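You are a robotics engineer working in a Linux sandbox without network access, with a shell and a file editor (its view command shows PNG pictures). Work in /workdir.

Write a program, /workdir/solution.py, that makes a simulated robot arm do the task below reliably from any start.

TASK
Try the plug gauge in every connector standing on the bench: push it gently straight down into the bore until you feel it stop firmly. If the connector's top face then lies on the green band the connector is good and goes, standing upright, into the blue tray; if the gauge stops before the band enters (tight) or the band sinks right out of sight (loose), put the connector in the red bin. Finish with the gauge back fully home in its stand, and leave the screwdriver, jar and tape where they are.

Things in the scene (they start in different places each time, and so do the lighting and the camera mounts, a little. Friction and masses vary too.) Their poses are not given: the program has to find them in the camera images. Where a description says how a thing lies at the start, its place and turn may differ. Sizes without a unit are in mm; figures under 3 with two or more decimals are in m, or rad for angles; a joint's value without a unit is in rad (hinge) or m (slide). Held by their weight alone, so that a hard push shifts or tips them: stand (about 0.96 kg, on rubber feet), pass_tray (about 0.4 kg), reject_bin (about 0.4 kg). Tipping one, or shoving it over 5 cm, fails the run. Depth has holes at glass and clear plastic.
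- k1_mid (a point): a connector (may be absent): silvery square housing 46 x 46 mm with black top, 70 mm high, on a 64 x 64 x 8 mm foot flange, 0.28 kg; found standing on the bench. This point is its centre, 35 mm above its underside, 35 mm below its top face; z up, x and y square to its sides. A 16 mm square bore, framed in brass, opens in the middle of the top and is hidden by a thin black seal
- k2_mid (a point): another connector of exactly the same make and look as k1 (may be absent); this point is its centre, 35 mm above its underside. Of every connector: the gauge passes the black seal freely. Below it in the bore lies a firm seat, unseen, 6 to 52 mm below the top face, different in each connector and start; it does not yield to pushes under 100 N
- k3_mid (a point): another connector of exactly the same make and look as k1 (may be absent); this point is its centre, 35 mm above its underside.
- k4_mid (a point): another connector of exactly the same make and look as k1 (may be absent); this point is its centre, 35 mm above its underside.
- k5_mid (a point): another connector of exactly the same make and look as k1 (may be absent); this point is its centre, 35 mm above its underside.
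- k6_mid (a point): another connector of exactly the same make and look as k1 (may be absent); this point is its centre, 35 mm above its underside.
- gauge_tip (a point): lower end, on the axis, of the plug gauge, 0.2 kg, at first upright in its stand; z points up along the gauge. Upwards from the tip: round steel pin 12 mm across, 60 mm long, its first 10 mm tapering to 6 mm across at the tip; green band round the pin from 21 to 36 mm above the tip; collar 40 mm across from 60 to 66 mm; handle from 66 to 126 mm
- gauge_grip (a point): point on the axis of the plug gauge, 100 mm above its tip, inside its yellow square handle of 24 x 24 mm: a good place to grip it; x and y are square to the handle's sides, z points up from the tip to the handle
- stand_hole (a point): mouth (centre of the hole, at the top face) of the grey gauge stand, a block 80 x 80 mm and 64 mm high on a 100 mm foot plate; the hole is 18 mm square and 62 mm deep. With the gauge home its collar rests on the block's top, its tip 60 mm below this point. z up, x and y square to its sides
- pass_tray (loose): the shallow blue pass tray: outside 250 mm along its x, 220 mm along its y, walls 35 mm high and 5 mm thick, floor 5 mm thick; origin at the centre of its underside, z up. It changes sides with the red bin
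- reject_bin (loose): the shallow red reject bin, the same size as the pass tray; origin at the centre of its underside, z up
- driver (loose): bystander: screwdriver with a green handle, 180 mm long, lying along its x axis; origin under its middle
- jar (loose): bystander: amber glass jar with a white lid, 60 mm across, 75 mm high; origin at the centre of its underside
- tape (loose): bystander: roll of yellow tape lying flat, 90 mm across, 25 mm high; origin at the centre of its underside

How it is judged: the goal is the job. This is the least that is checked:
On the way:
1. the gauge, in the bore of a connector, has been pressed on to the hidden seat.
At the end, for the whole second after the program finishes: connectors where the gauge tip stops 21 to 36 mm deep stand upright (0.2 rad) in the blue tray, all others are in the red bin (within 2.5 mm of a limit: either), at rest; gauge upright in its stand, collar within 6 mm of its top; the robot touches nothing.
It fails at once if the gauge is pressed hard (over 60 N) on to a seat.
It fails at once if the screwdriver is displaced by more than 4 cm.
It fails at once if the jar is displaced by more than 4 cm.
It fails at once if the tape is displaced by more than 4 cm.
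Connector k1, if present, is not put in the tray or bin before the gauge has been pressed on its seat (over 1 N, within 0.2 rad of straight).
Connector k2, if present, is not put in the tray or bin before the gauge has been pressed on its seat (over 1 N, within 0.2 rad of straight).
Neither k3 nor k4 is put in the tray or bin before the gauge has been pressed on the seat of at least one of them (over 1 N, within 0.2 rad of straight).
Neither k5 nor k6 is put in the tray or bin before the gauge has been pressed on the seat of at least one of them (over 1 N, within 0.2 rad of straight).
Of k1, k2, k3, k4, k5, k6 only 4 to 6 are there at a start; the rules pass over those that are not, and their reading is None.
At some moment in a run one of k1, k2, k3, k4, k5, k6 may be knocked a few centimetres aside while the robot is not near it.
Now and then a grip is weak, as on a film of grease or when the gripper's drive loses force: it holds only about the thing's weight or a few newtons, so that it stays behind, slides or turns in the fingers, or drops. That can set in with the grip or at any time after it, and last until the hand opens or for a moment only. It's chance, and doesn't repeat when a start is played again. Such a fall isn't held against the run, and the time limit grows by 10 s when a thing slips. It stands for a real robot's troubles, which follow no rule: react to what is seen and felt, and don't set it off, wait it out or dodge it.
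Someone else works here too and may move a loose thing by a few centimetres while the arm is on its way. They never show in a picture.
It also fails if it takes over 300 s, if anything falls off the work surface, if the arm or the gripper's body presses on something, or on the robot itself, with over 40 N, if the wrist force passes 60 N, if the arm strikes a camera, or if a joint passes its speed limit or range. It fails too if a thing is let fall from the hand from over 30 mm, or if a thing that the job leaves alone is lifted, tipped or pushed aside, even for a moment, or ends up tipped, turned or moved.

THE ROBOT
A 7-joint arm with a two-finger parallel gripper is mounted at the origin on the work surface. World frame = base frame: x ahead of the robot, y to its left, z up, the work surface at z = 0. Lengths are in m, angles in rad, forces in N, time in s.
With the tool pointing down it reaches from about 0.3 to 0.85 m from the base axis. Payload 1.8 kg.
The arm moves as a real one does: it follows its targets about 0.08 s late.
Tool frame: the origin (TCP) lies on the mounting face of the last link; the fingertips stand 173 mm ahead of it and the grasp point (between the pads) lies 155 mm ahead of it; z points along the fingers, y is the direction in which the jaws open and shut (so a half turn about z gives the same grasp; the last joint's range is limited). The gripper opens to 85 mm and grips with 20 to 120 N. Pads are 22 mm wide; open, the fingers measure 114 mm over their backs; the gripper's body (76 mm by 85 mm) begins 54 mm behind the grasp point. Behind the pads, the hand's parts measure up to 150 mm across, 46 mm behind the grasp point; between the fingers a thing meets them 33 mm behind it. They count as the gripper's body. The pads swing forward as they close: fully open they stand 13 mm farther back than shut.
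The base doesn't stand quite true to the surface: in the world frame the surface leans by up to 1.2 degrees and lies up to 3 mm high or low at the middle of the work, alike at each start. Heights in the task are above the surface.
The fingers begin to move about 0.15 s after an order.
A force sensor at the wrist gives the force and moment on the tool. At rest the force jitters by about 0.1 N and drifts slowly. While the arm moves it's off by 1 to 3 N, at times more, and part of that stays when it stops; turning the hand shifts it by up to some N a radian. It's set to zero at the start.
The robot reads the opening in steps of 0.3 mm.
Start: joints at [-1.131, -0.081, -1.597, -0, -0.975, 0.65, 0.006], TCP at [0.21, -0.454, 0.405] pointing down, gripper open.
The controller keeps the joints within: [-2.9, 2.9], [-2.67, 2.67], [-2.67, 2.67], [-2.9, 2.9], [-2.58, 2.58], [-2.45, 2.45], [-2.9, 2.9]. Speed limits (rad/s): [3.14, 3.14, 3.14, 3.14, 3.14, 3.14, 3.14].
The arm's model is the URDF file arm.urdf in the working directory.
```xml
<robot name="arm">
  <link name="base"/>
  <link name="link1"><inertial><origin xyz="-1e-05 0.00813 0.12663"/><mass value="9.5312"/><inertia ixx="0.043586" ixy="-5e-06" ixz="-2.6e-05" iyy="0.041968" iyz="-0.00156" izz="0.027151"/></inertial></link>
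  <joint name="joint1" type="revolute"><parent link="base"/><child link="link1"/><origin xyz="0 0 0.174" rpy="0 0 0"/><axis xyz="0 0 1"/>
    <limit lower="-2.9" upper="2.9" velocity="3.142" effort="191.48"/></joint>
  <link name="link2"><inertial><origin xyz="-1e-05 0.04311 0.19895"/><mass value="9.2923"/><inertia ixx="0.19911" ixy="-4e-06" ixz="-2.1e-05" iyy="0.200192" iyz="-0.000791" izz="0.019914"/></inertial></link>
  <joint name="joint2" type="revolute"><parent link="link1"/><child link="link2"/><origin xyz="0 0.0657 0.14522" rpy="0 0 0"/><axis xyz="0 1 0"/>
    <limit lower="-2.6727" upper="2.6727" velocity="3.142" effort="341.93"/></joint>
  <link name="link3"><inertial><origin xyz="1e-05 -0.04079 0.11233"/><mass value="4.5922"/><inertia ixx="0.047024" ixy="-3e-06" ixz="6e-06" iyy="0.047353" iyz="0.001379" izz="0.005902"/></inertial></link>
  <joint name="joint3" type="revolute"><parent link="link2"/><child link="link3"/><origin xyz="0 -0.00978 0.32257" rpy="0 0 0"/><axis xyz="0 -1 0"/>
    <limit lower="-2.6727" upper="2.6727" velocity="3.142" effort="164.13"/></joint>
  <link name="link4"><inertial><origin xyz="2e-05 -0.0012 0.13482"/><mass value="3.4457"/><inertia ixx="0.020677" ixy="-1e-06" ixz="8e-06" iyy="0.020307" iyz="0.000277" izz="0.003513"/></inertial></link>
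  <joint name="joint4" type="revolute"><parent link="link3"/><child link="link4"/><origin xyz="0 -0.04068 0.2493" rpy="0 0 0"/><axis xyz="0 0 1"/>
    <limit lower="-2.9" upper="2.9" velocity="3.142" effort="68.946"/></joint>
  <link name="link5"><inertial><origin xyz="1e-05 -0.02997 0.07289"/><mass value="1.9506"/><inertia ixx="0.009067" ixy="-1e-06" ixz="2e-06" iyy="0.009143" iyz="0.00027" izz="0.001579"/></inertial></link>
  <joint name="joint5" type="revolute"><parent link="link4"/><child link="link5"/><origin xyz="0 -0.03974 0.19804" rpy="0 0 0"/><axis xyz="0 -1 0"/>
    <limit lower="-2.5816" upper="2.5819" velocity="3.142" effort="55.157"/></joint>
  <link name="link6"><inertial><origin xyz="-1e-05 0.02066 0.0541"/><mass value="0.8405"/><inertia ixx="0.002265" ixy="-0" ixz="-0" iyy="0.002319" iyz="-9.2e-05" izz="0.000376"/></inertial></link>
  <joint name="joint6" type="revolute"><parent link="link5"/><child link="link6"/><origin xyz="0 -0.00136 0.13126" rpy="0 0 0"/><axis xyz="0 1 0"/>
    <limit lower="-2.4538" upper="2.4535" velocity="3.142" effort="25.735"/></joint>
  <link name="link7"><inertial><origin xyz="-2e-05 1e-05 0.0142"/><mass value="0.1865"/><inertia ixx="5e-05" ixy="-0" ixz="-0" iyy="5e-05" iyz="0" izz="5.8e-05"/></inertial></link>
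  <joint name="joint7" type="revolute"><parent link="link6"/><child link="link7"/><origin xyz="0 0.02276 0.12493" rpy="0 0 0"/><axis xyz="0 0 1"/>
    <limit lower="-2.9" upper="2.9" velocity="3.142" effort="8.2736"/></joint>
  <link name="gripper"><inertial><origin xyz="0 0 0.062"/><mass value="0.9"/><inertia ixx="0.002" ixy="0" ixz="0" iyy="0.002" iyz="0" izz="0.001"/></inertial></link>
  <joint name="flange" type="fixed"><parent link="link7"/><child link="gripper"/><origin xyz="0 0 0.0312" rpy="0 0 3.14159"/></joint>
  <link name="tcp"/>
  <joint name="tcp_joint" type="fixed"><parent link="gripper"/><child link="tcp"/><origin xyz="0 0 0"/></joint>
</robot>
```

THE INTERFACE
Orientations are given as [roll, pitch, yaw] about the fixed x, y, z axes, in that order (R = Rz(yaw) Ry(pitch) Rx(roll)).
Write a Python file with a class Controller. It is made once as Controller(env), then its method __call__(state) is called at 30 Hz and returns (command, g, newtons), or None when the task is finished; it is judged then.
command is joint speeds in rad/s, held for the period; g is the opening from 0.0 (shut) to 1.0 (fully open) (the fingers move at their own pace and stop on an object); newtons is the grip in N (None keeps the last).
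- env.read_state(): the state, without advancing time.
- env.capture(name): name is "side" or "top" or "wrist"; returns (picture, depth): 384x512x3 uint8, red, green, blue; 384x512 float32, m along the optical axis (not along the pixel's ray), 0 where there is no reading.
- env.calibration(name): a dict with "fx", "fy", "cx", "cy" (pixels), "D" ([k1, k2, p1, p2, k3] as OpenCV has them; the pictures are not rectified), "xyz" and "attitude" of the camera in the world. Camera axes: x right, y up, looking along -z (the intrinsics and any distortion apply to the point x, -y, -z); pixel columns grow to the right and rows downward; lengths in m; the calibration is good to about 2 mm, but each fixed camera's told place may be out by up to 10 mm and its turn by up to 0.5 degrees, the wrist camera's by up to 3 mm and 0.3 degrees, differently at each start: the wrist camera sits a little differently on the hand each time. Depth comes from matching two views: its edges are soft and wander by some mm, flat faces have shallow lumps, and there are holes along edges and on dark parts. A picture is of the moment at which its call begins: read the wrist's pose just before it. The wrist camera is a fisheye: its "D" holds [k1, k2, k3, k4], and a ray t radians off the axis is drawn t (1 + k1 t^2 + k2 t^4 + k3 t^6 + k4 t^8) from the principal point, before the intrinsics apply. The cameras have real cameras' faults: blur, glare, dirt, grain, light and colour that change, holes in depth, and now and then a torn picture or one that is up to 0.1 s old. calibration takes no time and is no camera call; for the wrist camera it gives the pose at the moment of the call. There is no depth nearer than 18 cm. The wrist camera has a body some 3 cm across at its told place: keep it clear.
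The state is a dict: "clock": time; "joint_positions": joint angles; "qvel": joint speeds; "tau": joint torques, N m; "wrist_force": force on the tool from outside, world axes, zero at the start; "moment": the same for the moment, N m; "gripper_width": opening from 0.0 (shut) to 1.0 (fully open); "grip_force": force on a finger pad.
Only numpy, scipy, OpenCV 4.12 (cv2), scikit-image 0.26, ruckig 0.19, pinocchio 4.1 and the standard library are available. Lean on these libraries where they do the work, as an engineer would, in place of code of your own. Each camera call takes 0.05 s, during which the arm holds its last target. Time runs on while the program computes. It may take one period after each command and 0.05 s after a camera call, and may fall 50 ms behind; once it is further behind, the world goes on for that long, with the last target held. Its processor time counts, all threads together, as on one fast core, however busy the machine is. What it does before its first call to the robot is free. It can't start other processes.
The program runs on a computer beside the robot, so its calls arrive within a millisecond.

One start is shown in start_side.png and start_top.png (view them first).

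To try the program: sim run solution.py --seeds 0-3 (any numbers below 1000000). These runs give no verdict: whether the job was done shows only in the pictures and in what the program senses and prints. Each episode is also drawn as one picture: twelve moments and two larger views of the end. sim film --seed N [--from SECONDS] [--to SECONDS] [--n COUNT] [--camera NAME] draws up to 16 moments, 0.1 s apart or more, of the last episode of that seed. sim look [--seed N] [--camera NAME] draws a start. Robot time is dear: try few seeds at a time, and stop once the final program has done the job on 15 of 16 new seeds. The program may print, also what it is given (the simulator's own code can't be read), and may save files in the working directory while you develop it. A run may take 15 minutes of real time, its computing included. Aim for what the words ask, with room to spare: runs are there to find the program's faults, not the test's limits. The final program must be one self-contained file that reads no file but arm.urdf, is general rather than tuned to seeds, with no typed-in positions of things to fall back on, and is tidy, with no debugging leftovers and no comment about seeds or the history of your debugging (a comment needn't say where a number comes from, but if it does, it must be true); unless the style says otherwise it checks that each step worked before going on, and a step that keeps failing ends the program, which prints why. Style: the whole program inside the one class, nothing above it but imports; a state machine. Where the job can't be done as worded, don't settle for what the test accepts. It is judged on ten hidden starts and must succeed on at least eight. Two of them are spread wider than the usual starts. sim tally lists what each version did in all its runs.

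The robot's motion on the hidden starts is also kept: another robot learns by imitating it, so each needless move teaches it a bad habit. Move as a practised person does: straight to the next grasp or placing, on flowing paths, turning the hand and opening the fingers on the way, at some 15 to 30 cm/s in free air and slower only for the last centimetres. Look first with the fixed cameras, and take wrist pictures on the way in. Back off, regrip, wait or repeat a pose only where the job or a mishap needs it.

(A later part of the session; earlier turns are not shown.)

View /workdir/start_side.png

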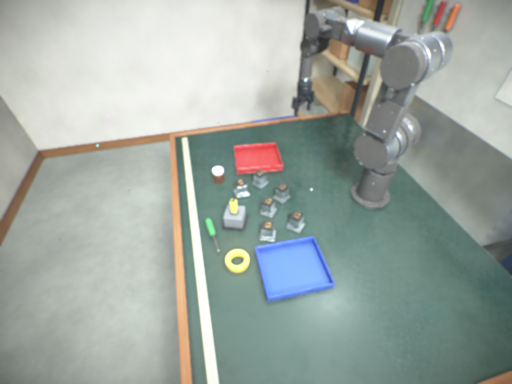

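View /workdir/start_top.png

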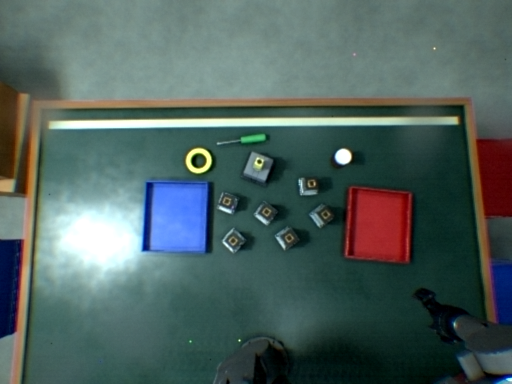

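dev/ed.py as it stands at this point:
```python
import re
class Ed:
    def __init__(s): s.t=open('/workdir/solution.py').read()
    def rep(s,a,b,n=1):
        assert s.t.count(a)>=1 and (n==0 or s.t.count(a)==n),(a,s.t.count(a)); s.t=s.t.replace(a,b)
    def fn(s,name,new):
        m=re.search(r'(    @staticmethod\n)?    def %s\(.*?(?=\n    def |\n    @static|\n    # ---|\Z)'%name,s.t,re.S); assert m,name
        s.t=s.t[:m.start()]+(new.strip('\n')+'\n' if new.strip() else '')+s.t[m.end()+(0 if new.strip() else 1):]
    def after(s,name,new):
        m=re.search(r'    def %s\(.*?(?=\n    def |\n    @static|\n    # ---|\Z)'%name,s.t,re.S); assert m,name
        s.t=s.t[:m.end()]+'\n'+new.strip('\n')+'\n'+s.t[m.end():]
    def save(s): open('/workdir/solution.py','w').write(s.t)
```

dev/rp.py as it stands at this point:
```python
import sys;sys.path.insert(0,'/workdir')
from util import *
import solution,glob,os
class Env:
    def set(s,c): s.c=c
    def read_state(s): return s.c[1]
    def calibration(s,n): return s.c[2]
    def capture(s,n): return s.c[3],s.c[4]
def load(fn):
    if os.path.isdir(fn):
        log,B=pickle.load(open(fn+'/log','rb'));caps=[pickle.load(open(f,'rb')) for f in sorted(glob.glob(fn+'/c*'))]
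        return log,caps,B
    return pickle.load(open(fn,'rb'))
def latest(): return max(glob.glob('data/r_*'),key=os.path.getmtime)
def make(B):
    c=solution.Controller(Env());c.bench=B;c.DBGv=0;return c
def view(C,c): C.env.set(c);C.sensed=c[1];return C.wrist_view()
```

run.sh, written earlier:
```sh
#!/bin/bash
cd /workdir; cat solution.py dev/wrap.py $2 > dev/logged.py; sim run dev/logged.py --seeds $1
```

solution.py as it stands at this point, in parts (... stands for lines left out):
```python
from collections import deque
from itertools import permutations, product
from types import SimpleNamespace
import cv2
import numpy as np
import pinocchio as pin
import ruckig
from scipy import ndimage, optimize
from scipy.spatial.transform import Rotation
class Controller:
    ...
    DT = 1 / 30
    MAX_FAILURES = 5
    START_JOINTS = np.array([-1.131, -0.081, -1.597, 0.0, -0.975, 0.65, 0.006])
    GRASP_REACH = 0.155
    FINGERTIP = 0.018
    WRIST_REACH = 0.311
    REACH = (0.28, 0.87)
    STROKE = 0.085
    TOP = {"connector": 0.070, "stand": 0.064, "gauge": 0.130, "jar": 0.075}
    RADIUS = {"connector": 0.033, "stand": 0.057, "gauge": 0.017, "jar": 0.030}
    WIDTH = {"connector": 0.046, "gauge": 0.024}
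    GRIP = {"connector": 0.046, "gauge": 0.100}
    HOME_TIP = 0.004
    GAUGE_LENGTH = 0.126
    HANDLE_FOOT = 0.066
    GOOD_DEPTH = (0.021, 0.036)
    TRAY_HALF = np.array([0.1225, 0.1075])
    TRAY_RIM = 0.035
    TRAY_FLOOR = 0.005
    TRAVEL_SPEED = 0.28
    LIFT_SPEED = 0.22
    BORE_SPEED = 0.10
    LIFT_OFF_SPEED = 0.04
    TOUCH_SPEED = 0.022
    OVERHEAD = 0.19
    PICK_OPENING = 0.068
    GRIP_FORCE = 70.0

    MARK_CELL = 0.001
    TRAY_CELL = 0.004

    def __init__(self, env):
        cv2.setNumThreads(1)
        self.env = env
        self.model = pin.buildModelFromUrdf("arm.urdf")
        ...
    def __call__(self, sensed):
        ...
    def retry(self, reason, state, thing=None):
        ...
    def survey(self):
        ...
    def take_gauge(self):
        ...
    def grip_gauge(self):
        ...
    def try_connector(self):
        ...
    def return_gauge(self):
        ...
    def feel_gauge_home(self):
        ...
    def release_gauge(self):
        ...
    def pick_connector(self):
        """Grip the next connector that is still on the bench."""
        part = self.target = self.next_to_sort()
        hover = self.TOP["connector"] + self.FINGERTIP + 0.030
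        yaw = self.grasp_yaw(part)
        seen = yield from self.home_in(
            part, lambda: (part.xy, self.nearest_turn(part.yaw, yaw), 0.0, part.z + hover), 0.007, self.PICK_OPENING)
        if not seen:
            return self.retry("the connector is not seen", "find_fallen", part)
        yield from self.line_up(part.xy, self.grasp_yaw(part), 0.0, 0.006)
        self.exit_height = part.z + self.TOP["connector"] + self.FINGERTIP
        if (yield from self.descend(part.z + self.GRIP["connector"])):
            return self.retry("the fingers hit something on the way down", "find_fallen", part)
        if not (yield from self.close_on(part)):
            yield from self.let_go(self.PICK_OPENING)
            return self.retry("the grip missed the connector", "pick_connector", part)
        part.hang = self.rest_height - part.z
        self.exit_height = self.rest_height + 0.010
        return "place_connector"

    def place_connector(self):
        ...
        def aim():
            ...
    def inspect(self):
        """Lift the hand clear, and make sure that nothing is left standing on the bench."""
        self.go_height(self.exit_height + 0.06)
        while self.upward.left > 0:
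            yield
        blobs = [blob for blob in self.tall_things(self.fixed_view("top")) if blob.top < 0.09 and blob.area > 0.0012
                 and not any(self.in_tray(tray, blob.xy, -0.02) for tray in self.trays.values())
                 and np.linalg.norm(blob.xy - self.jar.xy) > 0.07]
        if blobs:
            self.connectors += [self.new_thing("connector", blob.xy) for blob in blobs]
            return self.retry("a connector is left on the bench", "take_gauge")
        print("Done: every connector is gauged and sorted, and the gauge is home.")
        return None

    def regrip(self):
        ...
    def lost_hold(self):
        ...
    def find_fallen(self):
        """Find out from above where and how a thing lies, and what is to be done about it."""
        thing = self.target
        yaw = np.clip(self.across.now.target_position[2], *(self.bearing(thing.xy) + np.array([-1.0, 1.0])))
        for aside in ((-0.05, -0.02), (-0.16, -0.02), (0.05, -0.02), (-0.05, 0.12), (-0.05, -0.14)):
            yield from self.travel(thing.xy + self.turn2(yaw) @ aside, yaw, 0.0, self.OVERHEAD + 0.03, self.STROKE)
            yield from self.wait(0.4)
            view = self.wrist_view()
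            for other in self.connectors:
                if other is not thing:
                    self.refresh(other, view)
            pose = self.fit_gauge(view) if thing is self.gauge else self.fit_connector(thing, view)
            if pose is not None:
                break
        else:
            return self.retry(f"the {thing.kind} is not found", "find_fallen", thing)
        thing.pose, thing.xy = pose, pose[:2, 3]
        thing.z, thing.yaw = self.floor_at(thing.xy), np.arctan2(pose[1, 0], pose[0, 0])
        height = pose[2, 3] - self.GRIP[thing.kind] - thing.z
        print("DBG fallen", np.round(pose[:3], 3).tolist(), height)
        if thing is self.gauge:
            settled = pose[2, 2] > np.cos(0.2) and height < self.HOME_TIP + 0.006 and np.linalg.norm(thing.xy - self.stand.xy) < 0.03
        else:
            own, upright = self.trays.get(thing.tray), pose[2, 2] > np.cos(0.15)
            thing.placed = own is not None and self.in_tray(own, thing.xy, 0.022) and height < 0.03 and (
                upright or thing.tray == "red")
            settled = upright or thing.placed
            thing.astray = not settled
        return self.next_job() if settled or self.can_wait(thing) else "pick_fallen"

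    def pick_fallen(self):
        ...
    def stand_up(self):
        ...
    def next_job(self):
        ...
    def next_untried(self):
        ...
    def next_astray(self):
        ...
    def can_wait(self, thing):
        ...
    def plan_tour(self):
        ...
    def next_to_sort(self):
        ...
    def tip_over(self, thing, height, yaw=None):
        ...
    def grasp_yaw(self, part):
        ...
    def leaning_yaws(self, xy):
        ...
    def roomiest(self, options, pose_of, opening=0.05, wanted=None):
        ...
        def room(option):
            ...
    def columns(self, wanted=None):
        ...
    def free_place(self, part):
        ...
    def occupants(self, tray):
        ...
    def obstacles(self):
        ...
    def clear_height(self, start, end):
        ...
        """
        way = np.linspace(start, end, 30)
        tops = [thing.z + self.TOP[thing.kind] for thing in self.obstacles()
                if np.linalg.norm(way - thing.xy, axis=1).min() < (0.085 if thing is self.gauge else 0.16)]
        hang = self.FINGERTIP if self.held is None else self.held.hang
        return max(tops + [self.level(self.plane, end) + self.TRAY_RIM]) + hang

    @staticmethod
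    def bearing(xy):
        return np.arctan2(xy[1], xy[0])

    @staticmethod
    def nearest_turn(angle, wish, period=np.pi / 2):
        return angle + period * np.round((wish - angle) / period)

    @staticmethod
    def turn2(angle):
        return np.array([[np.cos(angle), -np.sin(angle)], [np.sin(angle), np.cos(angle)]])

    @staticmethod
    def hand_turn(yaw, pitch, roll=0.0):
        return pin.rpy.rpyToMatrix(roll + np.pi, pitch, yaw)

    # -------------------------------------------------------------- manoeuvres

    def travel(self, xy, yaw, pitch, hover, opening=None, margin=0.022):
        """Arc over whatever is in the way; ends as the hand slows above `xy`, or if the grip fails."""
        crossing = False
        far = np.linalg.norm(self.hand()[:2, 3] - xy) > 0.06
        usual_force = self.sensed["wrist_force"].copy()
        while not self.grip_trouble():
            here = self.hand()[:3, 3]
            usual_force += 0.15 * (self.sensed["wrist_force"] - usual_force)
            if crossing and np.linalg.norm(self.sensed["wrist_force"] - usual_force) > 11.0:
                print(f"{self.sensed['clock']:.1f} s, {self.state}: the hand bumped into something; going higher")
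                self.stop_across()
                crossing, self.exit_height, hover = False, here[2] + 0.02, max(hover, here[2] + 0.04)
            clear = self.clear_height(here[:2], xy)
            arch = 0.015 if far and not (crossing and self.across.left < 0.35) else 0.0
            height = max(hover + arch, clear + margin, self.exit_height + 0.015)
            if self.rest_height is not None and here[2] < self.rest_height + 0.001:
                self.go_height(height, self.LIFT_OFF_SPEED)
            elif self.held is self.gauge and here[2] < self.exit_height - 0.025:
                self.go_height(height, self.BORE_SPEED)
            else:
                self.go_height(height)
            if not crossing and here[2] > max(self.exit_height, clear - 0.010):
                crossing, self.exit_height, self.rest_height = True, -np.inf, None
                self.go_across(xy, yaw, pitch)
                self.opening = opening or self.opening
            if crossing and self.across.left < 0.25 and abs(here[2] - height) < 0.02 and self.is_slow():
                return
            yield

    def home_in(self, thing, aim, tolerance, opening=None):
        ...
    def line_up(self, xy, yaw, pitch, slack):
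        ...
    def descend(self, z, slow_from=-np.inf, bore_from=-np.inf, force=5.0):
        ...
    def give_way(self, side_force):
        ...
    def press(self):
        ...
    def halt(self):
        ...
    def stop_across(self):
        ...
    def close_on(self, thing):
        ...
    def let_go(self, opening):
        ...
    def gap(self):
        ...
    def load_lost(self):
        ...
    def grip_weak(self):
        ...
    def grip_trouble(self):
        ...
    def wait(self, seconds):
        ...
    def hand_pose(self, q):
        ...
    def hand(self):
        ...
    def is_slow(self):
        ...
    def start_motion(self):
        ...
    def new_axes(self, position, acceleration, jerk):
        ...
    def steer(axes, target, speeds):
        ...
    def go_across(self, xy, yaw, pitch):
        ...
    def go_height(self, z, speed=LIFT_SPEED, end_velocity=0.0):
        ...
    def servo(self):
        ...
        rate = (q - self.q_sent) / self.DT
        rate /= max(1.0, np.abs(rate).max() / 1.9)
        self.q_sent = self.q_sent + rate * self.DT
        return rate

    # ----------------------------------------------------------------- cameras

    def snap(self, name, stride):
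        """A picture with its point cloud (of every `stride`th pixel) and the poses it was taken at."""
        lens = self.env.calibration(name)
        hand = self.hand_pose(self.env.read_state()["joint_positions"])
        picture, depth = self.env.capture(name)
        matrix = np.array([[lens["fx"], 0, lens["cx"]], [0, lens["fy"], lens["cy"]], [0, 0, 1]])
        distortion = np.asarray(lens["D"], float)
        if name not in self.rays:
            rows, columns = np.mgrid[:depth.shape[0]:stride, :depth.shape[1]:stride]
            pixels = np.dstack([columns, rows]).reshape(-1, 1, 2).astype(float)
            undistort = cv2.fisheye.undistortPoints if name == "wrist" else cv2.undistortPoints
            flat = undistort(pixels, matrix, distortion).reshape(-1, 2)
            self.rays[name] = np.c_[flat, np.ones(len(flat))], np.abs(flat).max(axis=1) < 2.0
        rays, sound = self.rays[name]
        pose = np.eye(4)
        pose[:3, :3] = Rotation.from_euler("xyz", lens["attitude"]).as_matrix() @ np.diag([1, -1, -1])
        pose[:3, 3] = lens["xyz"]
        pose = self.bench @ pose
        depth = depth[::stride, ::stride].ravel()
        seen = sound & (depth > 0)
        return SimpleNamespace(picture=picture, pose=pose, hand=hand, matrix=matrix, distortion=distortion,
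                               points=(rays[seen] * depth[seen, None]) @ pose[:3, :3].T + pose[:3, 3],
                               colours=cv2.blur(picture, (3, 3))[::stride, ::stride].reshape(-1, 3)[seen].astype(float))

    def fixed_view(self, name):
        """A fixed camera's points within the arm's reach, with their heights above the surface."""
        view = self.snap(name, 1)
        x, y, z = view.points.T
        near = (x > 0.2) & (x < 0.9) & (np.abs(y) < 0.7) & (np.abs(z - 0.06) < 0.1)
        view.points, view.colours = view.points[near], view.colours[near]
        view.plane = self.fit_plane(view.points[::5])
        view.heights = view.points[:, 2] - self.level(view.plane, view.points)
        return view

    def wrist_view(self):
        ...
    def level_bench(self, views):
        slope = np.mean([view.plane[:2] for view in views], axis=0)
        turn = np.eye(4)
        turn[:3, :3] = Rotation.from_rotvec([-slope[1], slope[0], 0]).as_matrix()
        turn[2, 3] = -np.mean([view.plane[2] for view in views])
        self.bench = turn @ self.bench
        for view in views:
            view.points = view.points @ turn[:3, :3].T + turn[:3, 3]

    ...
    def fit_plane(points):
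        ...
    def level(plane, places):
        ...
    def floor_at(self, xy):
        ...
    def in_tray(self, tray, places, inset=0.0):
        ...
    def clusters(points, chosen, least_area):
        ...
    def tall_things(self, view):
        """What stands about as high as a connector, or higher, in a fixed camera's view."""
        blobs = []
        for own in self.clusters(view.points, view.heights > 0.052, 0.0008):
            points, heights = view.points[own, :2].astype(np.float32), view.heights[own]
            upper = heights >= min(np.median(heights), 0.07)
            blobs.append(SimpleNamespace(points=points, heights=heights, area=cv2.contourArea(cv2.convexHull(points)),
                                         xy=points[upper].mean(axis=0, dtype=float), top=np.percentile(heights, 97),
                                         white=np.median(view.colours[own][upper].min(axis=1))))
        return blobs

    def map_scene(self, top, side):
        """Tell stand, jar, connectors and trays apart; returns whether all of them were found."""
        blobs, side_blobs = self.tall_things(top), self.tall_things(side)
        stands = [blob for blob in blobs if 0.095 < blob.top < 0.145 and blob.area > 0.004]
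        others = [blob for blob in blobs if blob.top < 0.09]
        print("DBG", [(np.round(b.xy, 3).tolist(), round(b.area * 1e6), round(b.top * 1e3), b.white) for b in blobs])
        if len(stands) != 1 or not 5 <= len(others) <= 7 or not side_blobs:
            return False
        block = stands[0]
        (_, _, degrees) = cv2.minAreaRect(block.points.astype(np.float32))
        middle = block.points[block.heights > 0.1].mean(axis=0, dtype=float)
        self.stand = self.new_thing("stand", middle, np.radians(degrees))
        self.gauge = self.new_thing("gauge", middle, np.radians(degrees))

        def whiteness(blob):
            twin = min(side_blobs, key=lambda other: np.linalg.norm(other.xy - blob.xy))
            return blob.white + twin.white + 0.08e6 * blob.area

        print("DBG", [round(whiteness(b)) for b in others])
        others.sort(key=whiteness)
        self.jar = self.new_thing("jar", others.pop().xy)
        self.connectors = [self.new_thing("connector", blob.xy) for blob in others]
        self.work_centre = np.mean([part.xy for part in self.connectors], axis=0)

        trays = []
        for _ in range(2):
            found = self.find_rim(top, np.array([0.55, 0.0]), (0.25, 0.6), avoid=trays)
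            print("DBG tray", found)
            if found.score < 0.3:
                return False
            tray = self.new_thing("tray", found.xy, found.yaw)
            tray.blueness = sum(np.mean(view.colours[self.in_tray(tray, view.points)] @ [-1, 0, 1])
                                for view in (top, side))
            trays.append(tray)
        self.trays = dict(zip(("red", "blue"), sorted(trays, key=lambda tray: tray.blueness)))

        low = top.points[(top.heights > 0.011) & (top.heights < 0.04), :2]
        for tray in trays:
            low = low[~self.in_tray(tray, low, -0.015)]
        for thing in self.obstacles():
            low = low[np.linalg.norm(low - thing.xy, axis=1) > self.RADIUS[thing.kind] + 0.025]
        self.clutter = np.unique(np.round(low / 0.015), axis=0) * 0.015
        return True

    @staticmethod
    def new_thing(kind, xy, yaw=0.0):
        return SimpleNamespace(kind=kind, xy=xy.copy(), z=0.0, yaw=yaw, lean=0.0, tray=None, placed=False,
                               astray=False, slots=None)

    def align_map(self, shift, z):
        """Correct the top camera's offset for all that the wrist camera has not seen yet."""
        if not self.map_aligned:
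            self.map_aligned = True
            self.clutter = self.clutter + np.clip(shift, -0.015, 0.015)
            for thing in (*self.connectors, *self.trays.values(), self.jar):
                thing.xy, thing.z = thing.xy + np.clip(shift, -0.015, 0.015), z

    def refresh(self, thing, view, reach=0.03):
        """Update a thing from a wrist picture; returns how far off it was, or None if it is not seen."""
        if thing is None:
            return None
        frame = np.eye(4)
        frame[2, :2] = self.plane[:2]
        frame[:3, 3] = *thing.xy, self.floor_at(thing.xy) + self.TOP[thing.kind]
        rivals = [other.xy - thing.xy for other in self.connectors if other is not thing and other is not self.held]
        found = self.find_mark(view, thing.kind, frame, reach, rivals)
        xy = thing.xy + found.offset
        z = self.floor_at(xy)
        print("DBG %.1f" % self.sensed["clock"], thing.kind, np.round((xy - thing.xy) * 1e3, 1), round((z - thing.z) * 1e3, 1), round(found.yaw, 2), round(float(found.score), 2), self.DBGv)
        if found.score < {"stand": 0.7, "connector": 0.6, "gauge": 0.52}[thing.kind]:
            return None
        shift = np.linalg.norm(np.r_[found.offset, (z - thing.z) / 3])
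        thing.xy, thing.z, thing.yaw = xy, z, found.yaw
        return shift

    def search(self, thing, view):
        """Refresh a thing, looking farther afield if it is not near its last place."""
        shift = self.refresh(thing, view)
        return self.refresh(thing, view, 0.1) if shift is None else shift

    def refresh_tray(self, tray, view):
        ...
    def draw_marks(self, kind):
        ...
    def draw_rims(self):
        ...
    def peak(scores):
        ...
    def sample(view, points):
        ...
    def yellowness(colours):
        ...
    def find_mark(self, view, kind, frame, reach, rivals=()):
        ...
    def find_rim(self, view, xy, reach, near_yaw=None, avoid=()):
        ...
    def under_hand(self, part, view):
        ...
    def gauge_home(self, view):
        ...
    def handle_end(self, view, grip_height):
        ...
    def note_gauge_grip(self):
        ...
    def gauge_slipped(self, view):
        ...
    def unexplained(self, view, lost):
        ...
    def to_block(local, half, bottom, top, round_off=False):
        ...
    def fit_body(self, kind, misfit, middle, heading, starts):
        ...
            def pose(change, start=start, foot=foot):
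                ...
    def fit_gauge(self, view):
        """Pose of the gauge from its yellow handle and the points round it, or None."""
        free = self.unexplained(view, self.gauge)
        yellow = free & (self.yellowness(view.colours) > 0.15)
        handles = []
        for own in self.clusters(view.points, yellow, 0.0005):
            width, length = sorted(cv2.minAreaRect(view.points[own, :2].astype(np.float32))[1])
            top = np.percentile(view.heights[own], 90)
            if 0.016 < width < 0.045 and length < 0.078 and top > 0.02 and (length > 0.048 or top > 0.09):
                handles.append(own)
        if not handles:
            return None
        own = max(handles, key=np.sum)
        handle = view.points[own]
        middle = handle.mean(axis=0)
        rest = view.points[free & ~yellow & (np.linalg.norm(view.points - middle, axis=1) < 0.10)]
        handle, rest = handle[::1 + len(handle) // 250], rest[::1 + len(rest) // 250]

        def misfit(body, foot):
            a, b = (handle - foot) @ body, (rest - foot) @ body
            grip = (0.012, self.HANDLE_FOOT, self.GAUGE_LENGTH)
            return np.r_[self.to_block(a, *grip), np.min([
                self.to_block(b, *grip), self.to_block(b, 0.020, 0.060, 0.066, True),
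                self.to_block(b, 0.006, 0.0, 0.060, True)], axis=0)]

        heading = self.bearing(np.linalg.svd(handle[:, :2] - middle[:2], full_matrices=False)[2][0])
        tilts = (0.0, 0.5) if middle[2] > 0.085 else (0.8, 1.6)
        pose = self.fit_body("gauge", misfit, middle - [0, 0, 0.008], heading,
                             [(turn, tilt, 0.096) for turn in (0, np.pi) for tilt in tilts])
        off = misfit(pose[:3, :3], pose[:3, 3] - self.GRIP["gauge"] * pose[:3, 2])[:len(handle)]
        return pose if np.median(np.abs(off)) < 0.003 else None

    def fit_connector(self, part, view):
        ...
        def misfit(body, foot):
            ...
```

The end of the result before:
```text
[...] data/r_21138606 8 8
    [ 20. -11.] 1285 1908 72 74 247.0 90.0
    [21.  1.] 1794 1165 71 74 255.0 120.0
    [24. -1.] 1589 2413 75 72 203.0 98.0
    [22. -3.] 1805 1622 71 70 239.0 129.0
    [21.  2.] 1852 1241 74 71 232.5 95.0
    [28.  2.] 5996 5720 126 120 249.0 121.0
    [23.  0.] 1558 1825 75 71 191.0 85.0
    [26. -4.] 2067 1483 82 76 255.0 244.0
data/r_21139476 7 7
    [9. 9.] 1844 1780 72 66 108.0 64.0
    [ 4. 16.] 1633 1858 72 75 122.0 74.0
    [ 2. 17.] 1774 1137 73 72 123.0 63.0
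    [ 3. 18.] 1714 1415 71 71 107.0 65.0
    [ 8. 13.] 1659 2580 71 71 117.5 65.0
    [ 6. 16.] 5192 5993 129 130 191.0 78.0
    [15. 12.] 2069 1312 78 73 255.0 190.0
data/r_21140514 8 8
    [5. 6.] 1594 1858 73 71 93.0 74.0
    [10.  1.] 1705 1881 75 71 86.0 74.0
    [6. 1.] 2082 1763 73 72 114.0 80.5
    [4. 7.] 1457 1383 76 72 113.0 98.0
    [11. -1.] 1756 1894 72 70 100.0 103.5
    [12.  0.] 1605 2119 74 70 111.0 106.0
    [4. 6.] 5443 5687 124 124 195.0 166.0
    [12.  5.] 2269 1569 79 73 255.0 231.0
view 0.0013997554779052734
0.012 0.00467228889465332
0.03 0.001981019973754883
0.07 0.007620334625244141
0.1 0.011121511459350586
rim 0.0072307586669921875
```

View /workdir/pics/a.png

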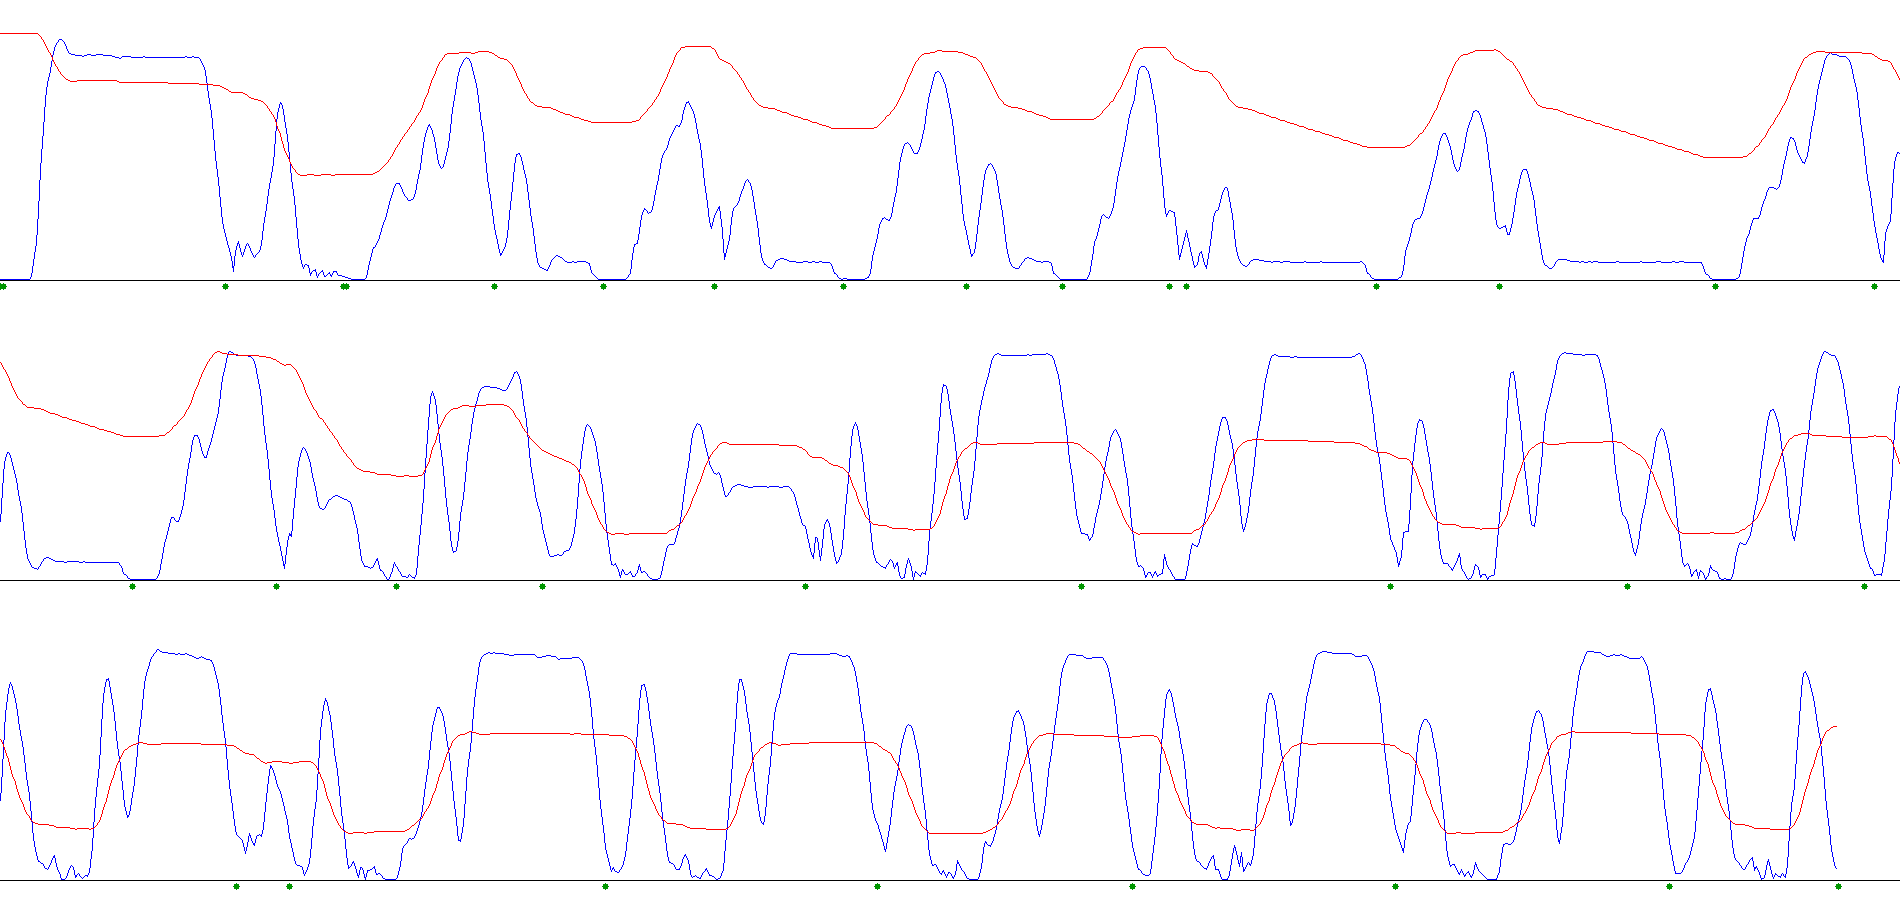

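```bash
cd /workdir; cat > dev/e10.py <<'E'
from ed import *
e=Ed()
e.rep('''            arch = 0.015 if far and not (crossing and self.across.left < 0.35) else 0.0
            height = max(hover + arch, clear + margin, self.exit_height + 0.015)
''','''            arch = 0.014 if far and not (crossing and self.across.left < 0.35) else 0.0
            height = max(hover, clear + margin, self.exit_height + 0.015) + arch
''')
e.rep('margin=0.022','margin=0.016')
e.rep('''            if not crossing and here[2] > max(self.exit_height, clear - 0.010):
''','''            soon = self.upward.now.current_position[0] + 0.04 * self.upward.now.current_velocity[0]
            if not crossing and soon > max(self.exit_height, clear - 0.015):
''')
e.fn('map_scene','''
    def map_scene(self, top, side):
        """Tell stand, jar, connectors and trays apart; returns whether all of them were found."""
        found = [self.tall_things(view) for view in (top, side)]
        stands = [[blob for blob in blobs if 0.1 < blob.top < 0.14 and 0.004 < blob.area < 0.009] for blobs in found]
        if [len(blobs) for blobs in stands] != [1, 1]:
            return False
        block, offset = stands[0][0], stands[1][0].xy - stands[0][0].xy
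        yaw = np.radians(cv2.minAreaRect(block.points)[2])
        middle = block.points[block.heights > 0.095].mean(axis=0, dtype=float)
        self.stand, self.gauge = self.new_thing("stand", middle, yaw), self.new_thing("gauge", middle, yaw)

        places = []
        for blobs, shift in zip(found, (0.0, offset)):
            places += [blob.xy - shift for blob in blobs if self.is_small(blob)
                       and all(np.linalg.norm(blob.xy - shift - xy) > 0.05 for xy in places + [middle])]
        if not 5 <= len(places) <= 7:
            return False
        whiteness = 0
        for view, shift in ((top, 0.0), (side, offset)):
            spots = np.array(places)[:, None] + shift + np.dstack(np.mgrid[-2:3, -2:3]).reshape(-1, 2) * 0.007
            tops = np.dstack([spots, self.level(view.plane, spots) + self.TOP["connector"]])
            whiteness += np.log(np.median(self.sample(view, tops).min(axis=2), axis=1).clip(10))
        print("DBG white", np.round(whiteness - np.median(whiteness), 2))
        self.jar = self.new_thing("jar", places.pop(whiteness.argmax()))
        self.connectors = [self.new_thing("connector", xy) for xy in places]
        self.work_centre = np.mean(places, axis=0)
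        return self.map_trays(top, side, offset)

    def map_trays(self, top, side, offset):
        """Find both trays by their rims, and note the low things that lie about."""
        trays = []
        for _ in range(2):
            found = self.find_rim(top, np.array([0.55, 0.0]), (0.28, 0.64), avoid=trays)
            print("DBG tray", found)
            if found.score < 0.25:
                return False
            trays.append(self.new_thing("tray", found.xy, found.yaw))

        def blueness(tray):
            spots = tray.xy + np.dstack(np.mgrid[-8:9, -8:9]) * 0.01
            return sum(self.sample(view, np.dstack([spots + shift, self.level(view.plane, spots)])).mean(axis=(0, 1))
                       for view, shift in ((top, 0.0), (side, offset))) @ [-1, 0, 1]

        self.trays = dict(zip(("red", "blue"), sorted(trays, key=blueness)))
        low = top.points[(top.heights > 0.011) & (top.heights < 0.04), :2]
        for tray in trays:
            low = low[~self.in_tray(tray, low, -0.015)]
        for thing in self.obstacles():
            low = low[np.linalg.norm(low - thing.xy, axis=1) > self.RADIUS[thing.kind] + 0.025]
        self.clutter = np.unique(np.round(low / 0.015), axis=0) * 0.015
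        return True

    @staticmethod
    def is_small(blob):
        """Whether a blob has the size of a connector or of the jar."""
        return 0.06 < blob.top < 0.09 and 0.0007 < blob.area < 0.004
''')
e.rep(''', top=np.percentile(heights, 97),
                                         white=np.median(view.colours[own][upper].min(axis=1))))''',''', top=np.percentile(heights, 97)))''')
e.rep('''            view.points = view.points @ turn[:3, :3].T + turn[:3, 3]
''','''            view.points, view.pose = view.points @ turn[:3, :3].T + turn[:3, 3], turn @ view.pose
            view.plane = view.plane - [*slope, -turn[2, 3]]
''')
e.fn('sample','''
    @staticmethod
    def sample(view, points):
        """Colours of a picture at a grid of points in space."""
        local = (points.reshape(-1, 1, 3) - view.pose[:3, 3]) @ view.pose[:3, :3]
        if view.fisheye:
            flat = local[..., :2] / np.maximum(local[..., 2:], 1e-3)
            pixels = cv2.fisheye.distortPoints(flat, view.matrix, view.distortion)
        else:
            pixels = cv2.projectPoints(local, np.zeros(3), np.zeros(3), view.matrix, view.distortion)[0]
        pixels = pixels.reshape(*points.shape[:2], 2).astype(np.float32)
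        return cv2.remap(view.picture, pixels, None, cv2.INTER_CUBIC).astype(np.float32)
''')
e.fn('snap','''
    def snap(self, name, stride):
        """A picture, the poses it was taken at, and the point cloud of every `stride`th pixel."""
        lens = self.env.calibration(name)
        hand = self.hand_pose(self.env.read_state()["joint_positions"])
        picture, depth = self.env.capture(name)
        pose = pin.SE3(pin.rpy.rpyToMatrix(*lens["attitude"]) @ np.diag([1.0, -1.0, -1.0]), np.array(lens["xyz"]))
        view = SimpleNamespace(
            picture=picture, hand=hand, pose=self.bench @ pose.homogeneous, fisheye=name == "wrist",
            matrix=np.array([[lens["fx"], 0, lens["cx"]], [0, lens["fy"], lens["cy"]], [0, 0, 1]]),
            distortion=np.array(lens["D"], float))
        if name not in self.rays:
            rows, columns = np.mgrid[:depth.shape[0]:stride, :depth.shape[1]:stride]
            pixels = np.dstack([columns, rows]).reshape(-1, 1, 2).astype(float)
            undistort = cv2.fisheye.undistortPoints if view.fisheye else cv2.undistortPoints
            flat = undistort(pixels, view.matrix, view.distortion).reshape(-1, 2)
            self.rays[name] = np.c_[flat, np.ones(len(flat))], np.abs(flat).max(axis=1) < 2.0
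        rays, sound = self.rays[name]
        depth = depth[::stride, ::stride].ravel()
        seen = sound & (depth > 0)
        view.points = (rays[seen] * depth[seen, None]) @ view.pose[:3, :3].T + view.pose[:3, 3]
        return view
''')
e.rep('''        near = (x > 0.2) & (x < 0.9) & (np.abs(y) < 0.7) & (np.abs(z - 0.06) < 0.1)
        view.points, view.colours = view.points[near], view.colours[near]
''','''        view.points = view.points[(x > 0.17) & (x < 0.9) & (np.abs(y) < 0.74) & (np.abs(z - 0.06) < 0.1)]
''')
e.rep('''        yellow = free & (self.yellowness(view.colours) > 0.15)
''','''        if not free.any():
            return None
        blurred = SimpleNamespace(**{**vars(view), "picture": cv2.blur(view.picture, (3, 3))})
        yellow = free.copy()
        yellow[free] = self.yellowness(self.sample(blurred, view.points[None, free]))[0] > 0.15
''')
e.rep('def refresh(self, thing, view, reach=0.03):','def refresh(self, thing, view, reach=0.03, least=0.72):')
e.rep('found.score < {"stand": 0.7, "connector": 0.6, "gauge": 0.52}[thing.kind]','found.score < least')
e.rep('''        shift = self.refresh(thing, view)
        return self.refresh(thing, view, 0.1) if shift is None else shift
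''','''        least = self.LEAST_MATCH[thing.kind]
        shift = self.refresh(thing, view, least=least)
        return self.refresh(thing, view, 0.1, least + 0.04) if shift is None else shift
''')
e.rep('    MARK_CELL =','    LEAST_MATCH = {"connector": 0.6, "stand": 0.7, "gauge": 0.52}\n    MARK_CELL =')
e.rep('''        yield from self.line_up(part.xy, self.grasp_yaw(part), 0.0, 0.006)
''','''        for other in self.connectors:
            if other is not part and np.linalg.norm(other.xy - part.xy) < 0.15:
                self.refresh(other, self.last_view, 0.07)
        yield from self.line_up(part.xy, self.grasp_yaw(part), 0.0, 0.006)
''')
e.rep('''                    self.refresh(other, view)
''','''                    self.refresh(other, view, 0.07)
''')
e.rep('''        blobs = [blob for blob in self.tall_things(self.fixed_view("top")) if blob.top < 0.09 and blob.area > 0.0012
                 and not any(self.in_tray(tray, blob.xy, -0.02) for tray in self.trays.values())
                 and np.linalg.norm(blob.xy - self.jar.xy) > 0.07]
        if blobs:
            self.connectors += [self.new_thing("connector", blob.xy) for blob in blobs]
''','''        left = [blob.xy for blob in self.tall_things(self.fixed_view("top")) if self.is_small(blob)
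                and not any(self.in_tray(tray, blob.xy, -0.015) for tray in self.trays.values())
                and np.linalg.norm(blob.xy - self.stand.xy) > 0.07 and np.linalg.norm(blob.xy - self.jar.xy) > 0.09]
        if left:
            self.connectors += [self.new_thing("connector", xy) for xy in left]
''')
e.save()
E
python dev/e10.py; cat > dev/a11.py <<'E'
from rp import *
import io,contextlib
seen=set()
for fn in sorted(glob.glob('data/r_*')):
    try: log,caps,B=load(fn)
    except Exception: continue
    if caps[1][0]!='side': continue
    k=round(caps[0][2]['xyz'][0],5)
    if k in seen: continue
    seen.add(k);C=make(np.eye(4));C.env.set(caps[0]);t=C.fixed_view('top');C.env.set(caps[1]);s=C.fixed_view('side');C.level_bench((t,s))
    b=io.StringIO()
    with contextlib.redirect_stdout(b): ok=C.map_scene(t,s)
    print(ok,b.getvalue().split('\n')[0],C.jar.xy,C.trays['blue'].xy,len(C.clutter))
E
python dev/a11.py; cat > dev/drop_b.py <<'E'
_B2=Controller
class Controller(_B2):
    # 1st seat: pad force reads low until the hand opens; 2nd seat: gauge left behind in the bore
    _weak=0;_stage=0;_k=0
    def __call__(s,st):
        n=sum(p.tray is not None for p in s.connectors)
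        if s._stage==0 and n==1: s._stage=1;s._weak=1
        if s._weak and s.opening>0: s._weak=0
        if s._weak: st=dict(st,grip_force=8.)
        if s._stage==1 and n==2: s._stage=2;s._k=1
        if s._k: st=dict(st,grip_force=70.)
        r=super().__call__(st)
        if r and s._k:
            if s.rest_height is not None and s.hand()[2,3]<s.rest_height+.046: r=(r[0],.0245/.085+.012,r[2])
            else: s._k=0
        if r and n==3: s._dump(); return None
        return r
E
dev/run.sh 0-3 dev/drop_b.py > out1.txt;  grep -vE "DBG (white|fit|press|depth|hand|hang|tray|\[|[0-9.]+ conn)" out1.txt | cut -c1-200
```

```text
True DBG white [-0.15  0.    0.12 -0.31  0.06 -0.11  1.67] [ 0.7202 -0.2484] [ 0.5092 -0.4087] 111
True DBG white [ 0.23  0.   -0.46 -0.4  -0.5   0.15  2.19] [ 0.7164 -0.2451] [0.4897 0.4608] 120
True DBG white [ 0.07 -0.53 -0.07 -0.32  0.1   2.16] [ 0.7539 -0.2913] [0.5461 0.4244] 133
True DBG white [ 0.02 -0.01  0.   -0.04  1.95] [ 0.7429 -0.2169] [0.4449 0.4413] 143
True DBG white [-0.14  0.65  0.52 -0.82  0.   -0.27  2.56] [ 0.7154 -0.2584] [ 0.5139 -0.4321] 122
True DBG white [ 0.   -0.11  0.   -0.02  1.82] [ 0.7413 -0.2463] [0.5642 0.4202] 125
True DBG white [-0.3   0.    0.27 -0.22  0.04 -0.28  1.  ] [ 0.7437 -0.3062] [0.4984 0.3907] 131
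True DBG white [-0.05 -0.05  0.2   0.    1.21] [ 0.716  -0.2038] [0.4471 0.4089] 134
True DBG white [ 0.37 -0.02 -0.06  0.38  0.   -0.3   1.08] [ 0.6456 -0.2692] [0.3795 0.4345] 131
True DBG white [-0.03  0.22  0.03 -0.07 -0.04  1.98] [ 0.6879 -0.2756] [0.4896 0.4365] 114
True DBG white [-0.26  0.   -0.48  0.1  -0.02  0.18  1.89] [ 0.786  -0.3478] [0.4198 0.4266] 117
seed 0: ran (44.46 s, 0.26 s of it while the program computed)
  peaks (forces smoothed over 0.04 s; joint_speed as a share of its limit): {'wrist_N': 8.27, 'joint_speed': 0.47}
  printed:
    0.0 take_gauge
    DBG 3.0 gauge [-6.5  1. ] 1.6 1.38 0.67 [ 0.032  0.021 -0.04 ]
    3.8 grip_gauge
    4.4 try_connector
    DBG slip 0.08
    DBG slip 0.13
    Connector at [0.624 0.187]: seat 30.8 mm deep, blue.
    9.3 regrip
    10.1 s, regrip: the grip went weak
    10.1 try_connector
    DBG slip 1.66
    DBG slip 1.59
    DBG slip 1.6
    11.7 s, try_connector: the gauge is slipping in the fingers
    11.7 return_gauge
    DBG 13.4 stand [0.1 1.4] 0.0 1.34 0.98 [ 0.033 -0.022 -0.051]
    DBG slip 1.43
    DBG slip 1.48
    DBG slip 1.44
    13.4 feel_gauge_home
    DBG feel 0 -1.7835582945964212
    17.9 release_gauge
    DBG athome [ 1.5 -0.4] 0.94
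    18.5 grip_gauge
    19.0 try_connector
    DBG slip -0.14
    DBG slip -0.18
    Connector at [0.531 0.244]: seat 40.1 mm deep, red.
    25.0 lost_hold
    25.4 s, lost_hold: the gauge slid out of the fingers
    25.4 find_fallen
    DBG fallen [[-0.984, -0.173, 0.038, 0.534], [0.17, -0.983, -0.073, 0.243], [0.05, -0.066, 0.997, 0.132]] 0.0313842545970416
    26.6 pick_fallen
    31.4 feel_gauge_home
    DBG feel 0 0.5511554019097531
    37.6 release_gauge
    DBG athome [-1.6  2.6] 0.87
    38.1 grip_gauge
    38.6 try_connector
    DBG slip 0.07
    DBG slip -0.1
    Connector at [0.507 0.111]: seat 29.4 mm deep, blue.
    log /workdir/data/r_21511048
seed 1: ran (78.58 s, 0.58 s of it while the program computed)
  peaks (forces smoothed over 0.04 s; joint_speed as a share of its limit): {'wrist_N': 9.01, 'joint_speed': 0.34}; upsets: ['k4 knocked at 44.2 s']
  printed:
    0.0 take_gauge
    DBG 3.2 gauge [  4.5 -10.3] 4.3 0.06 0.83 [ 0.036  0.034 -0.047]
    4.5 grip_gauge
    5.0 try_connector
    DBG slip -0.21
    DBG slip -0.07
    Connector at [ 0.52  -0.067]: seat 48.8 mm deep, red.
    10.9 regrip
    11.7 s, regrip: the grip went weak
    11.7 try_connector
    DBG slip 2.78
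    DBG slip 2.78
    DBG slip 2.78
    13.3 s, try_connector: the gauge is slipping in the fingers
    13.3 return_gauge
    DBG 14.8 stand [-0.2  0.6] -0.0 -0.01 0.98 [ 0.039  0.034 -0.045]
    DBG slip 6.98
    DBG slip 7.08
    DBG slip 7.15
    14.8 feel_gauge_home
    DBG feel 0 -3.9137220346175394
    19.7 release_gauge
    DBG athome [1.3 0.2] 0.96
    20.2 grip_gauge
    20.7 try_connector
    DBG slip -0.1
    DBG slip 0.06
    Connector at [0.48  0.026]: seat 30.3 mm deep, blue.
    27.0 s, try_connector: the gauge is slipping in the fingers
    27.0 return_gauge
    DBG 28.6 stand [-0.1  0.2] -0.1 -0.02 0.86 [ 0.032 -0.046 -0.037]
    28.6 feel_gauge_home
    DBG feel 0 24.458783013766915
    DBG feel 0.08 24.285231001148823
    DBG feel -0.08 71.27585430450031
    DBG feel 0.16 71.82838206096275
    DBG feel -0.16 14.166268442001028
    43.0 release_gauge
    43.2 s, release_gauge: the gauge needs a look from above
    43.2 find_fallen
    DBG fallen [[0.024, -0.095, -0.995, 0.665], [0.207, -0.973, 0.098, 0.068], [-0.978, -0.208, -0.004, 0.104]] -0.0006020841351050592
    44.7 pick_fallen
    49.6 s, pick_fallen: the grip missed the fallen gauge
    49.6 find_fallen
    DBG fallen [[-0.117, -0.133, -0.984, 0.663], [-0.109, -0.983, 0.146, 0.07], [-0.987, 0.124, 0.101, 0.103]] -0.0009819654071956726
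    51.7 pick_fallen
    56.5 s, pick_fallen: the grip missed the fallen gauge
    56.5 find_fallen
    DBG fallen [[-0.02, -0.252, -0.968, 0.662], [0.257, -0.937, 0.238, 0.075], [-0.966, -0.244, 0.084, 0.103]] -0.0011241325863730785
    58.6 pick_fallen
    63.4 s, pick_fallen: the grip missed the fallen gauge
    63.4 find_fallen
    DBG fallen [[-0.079, -0.256, -0.963, 0.666], [0.036, -0.967, 0.254, 0.075], [-0.996, -0.015, 0.086, 0.102]] -0.0017209093402394075
    65.5 pick_fallen
    70.4 s, pick_fallen: the grip missed the fallen gauge
    70.4 find_fallen
    DBG fallen [[-0.099, -0.318, -0.943, 0.667], [-0.015, -0.947, 0.321, 0.076], [-0.995, 0.046, 0.089, 0.103]] -0.0011660965749007435
    72.5 pick_fallen
    Giving up in pick_fallen: the grip missed the fallen gauge, 5 times.
    77.3 None
    log /workdir/data/r_21535132
seed 2: ran (44.7 s, 0.25 s of it while the program computed)
  peaks (forces smoothed over 0.04 s; joint_speed as a share of its limit): {'wrist_N': 7.43, 'joint_speed': 0.57}
  printed:
    0.0 take_gauge
    DBG 3.1 gauge [-6.9 -4.5] 1.1 0.05 0.8 [ 0.017  0.012 -0.048]
    4.0 grip_gauge
    4.5 try_connector
    DBG slip -0.45
    DBG slip -0.11
    Connector at [ 0.599 -0.155]: seat 45.8 mm deep, red.
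    10.0 regrip
    10.8 s, regrip: the grip went weak
    10.8 try_connector
    DBG slip 7.39
    DBG slip 7.5
    DBG slip 7.48
    12.4 s, try_connector: the gauge is slipping in the fingers
    12.4 return_gauge
    DBG 13.8 stand [-0.7  0.6] 0.2 0.02 0.97 [ 0.029  0.032 -0.037]
    DBG slip 7.2
    DBG slip 7.22
    DBG slip 7.33
    13.8 feel_gauge_home
    DBG feel 0 -7.744857471939315
    18.6 release_gauge
    DBG athome [ 2. -0.] 0.89
    19.1 grip_gauge
    19.6 try_connector
    DBG slip -0.49
    DBG slip -0.38
    Connector at [0.558 0.032]: seat 30.7 mm deep, blue.
    25.2 lost_hold
    25.5 s, lost_hold: the gauge slid out of the fingers
    25.5 find_fallen
    DBG fallen [[-0.067, 0.991, -0.119, 0.555], [-0.946, -0.101, -0.308, 0.004], [-0.317, 0.092, 0.944, 0.137]] 0.03479918623491944
    26.8 pick_fallen
    31.4 feel_gauge_home
    DBG feel 0 -0.011788069411794444
    37.2 release_gauge
    DBG athome [0.2 1. ] 0.93
    37.6 grip_gauge
    38.0 try_connector
    DBG slip -0.63
    DBG slip -0.76
    Connector at [ 0.501 -0.125]: seat 36.5 mm deep, red.
    log /workdir/data/r_21512534
seed 3: ran (42.83 s, 0.23 s of it while the program computed)
  peaks (forces smoothed over 0.04 s; joint_speed as a share of its limit): {'wrist_N': 7.89, 'joint_speed': 0.33}; upsets: ['k1 was moved 25 mm at 0.9 s', 'k6 knocked at 36.8 s']
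  printed:
    0.0 take_gauge
    DBG 2.8 gauge [1.3 5.9] -6.1 0.29 0.78 [ 0.031  0.022 -0.041]
    3.7 grip_gauge
    4.2 try_connector
    DBG slip 0.03
    DBG slip -0.04
    Connector at [ 0.422 -0.209]: seat 10.7 mm deep, red.
    8.9 regrip
    9.7 s, regrip: the grip went weak
    9.7 try_connector
    9.8 regrip
    10.7 s, regrip: the grip went weak
    10.7 try_connector
    DBG slip -3.48
    DBG slip -3.47
    DBG slip -3.43
    12.3 s, try_connector: the gauge is slipping in the fingers
    12.3 return_gauge
    DBG 13.5 stand [0.7 2. ] -0.1 0.31 0.95 [ 0.043 -0.038 -0.029]
    DBG slip -3.43
    DBG slip -3.46
    DBG slip -3.44
    13.5 feel_gauge_home
    DBG feel 0 4.382528188999924
    17.8 release_gauge
    DBG athome [-1.4  1. ] 0.93
    18.2 grip_gauge
    18.7 try_connector
    DBG slip -0.02
    DBG slip 0.0
    Connector at [ 0.507 -0.004]: seat 35.6 mm deep, blue.
    24.1 lost_hold
    24.4 s, lost_hold: the gauge slid out of the fingers
    24.4 find_fallen
    DBG fallen [[-0.956, 0.232, -0.181, 0.494], [-0.223, -0.972, -0.069, -0.007], [-0.192, -0.026, 0.981, 0.129]] 0.03441056330296363
    25.8 pick_fallen
    29.8 feel_gauge_home
    DBG feel 0 1.5374688081713772
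    35.6 release_gauge
    DBG athome [-0.9  1.8] 0.93
    36.1 grip_gauge
    36.5 try_connector
    DBG slip -0.03
    DBG slip -0.01
    Connector at [0.616 0.242]: seat 20.2 mm deep, red.
    log /workdir/data/r_21511900
seed 0 drawn, picture: /workdir/pics/film_39_0.png
seed 1 drawn, picture: /workdir/pics/film_39_1.png
seed 2 drawn, picture: /workdir/pics/film_39_2.png
seed 3 drawn, picture: /workdir/pics/film_39_3.png
4 run
```

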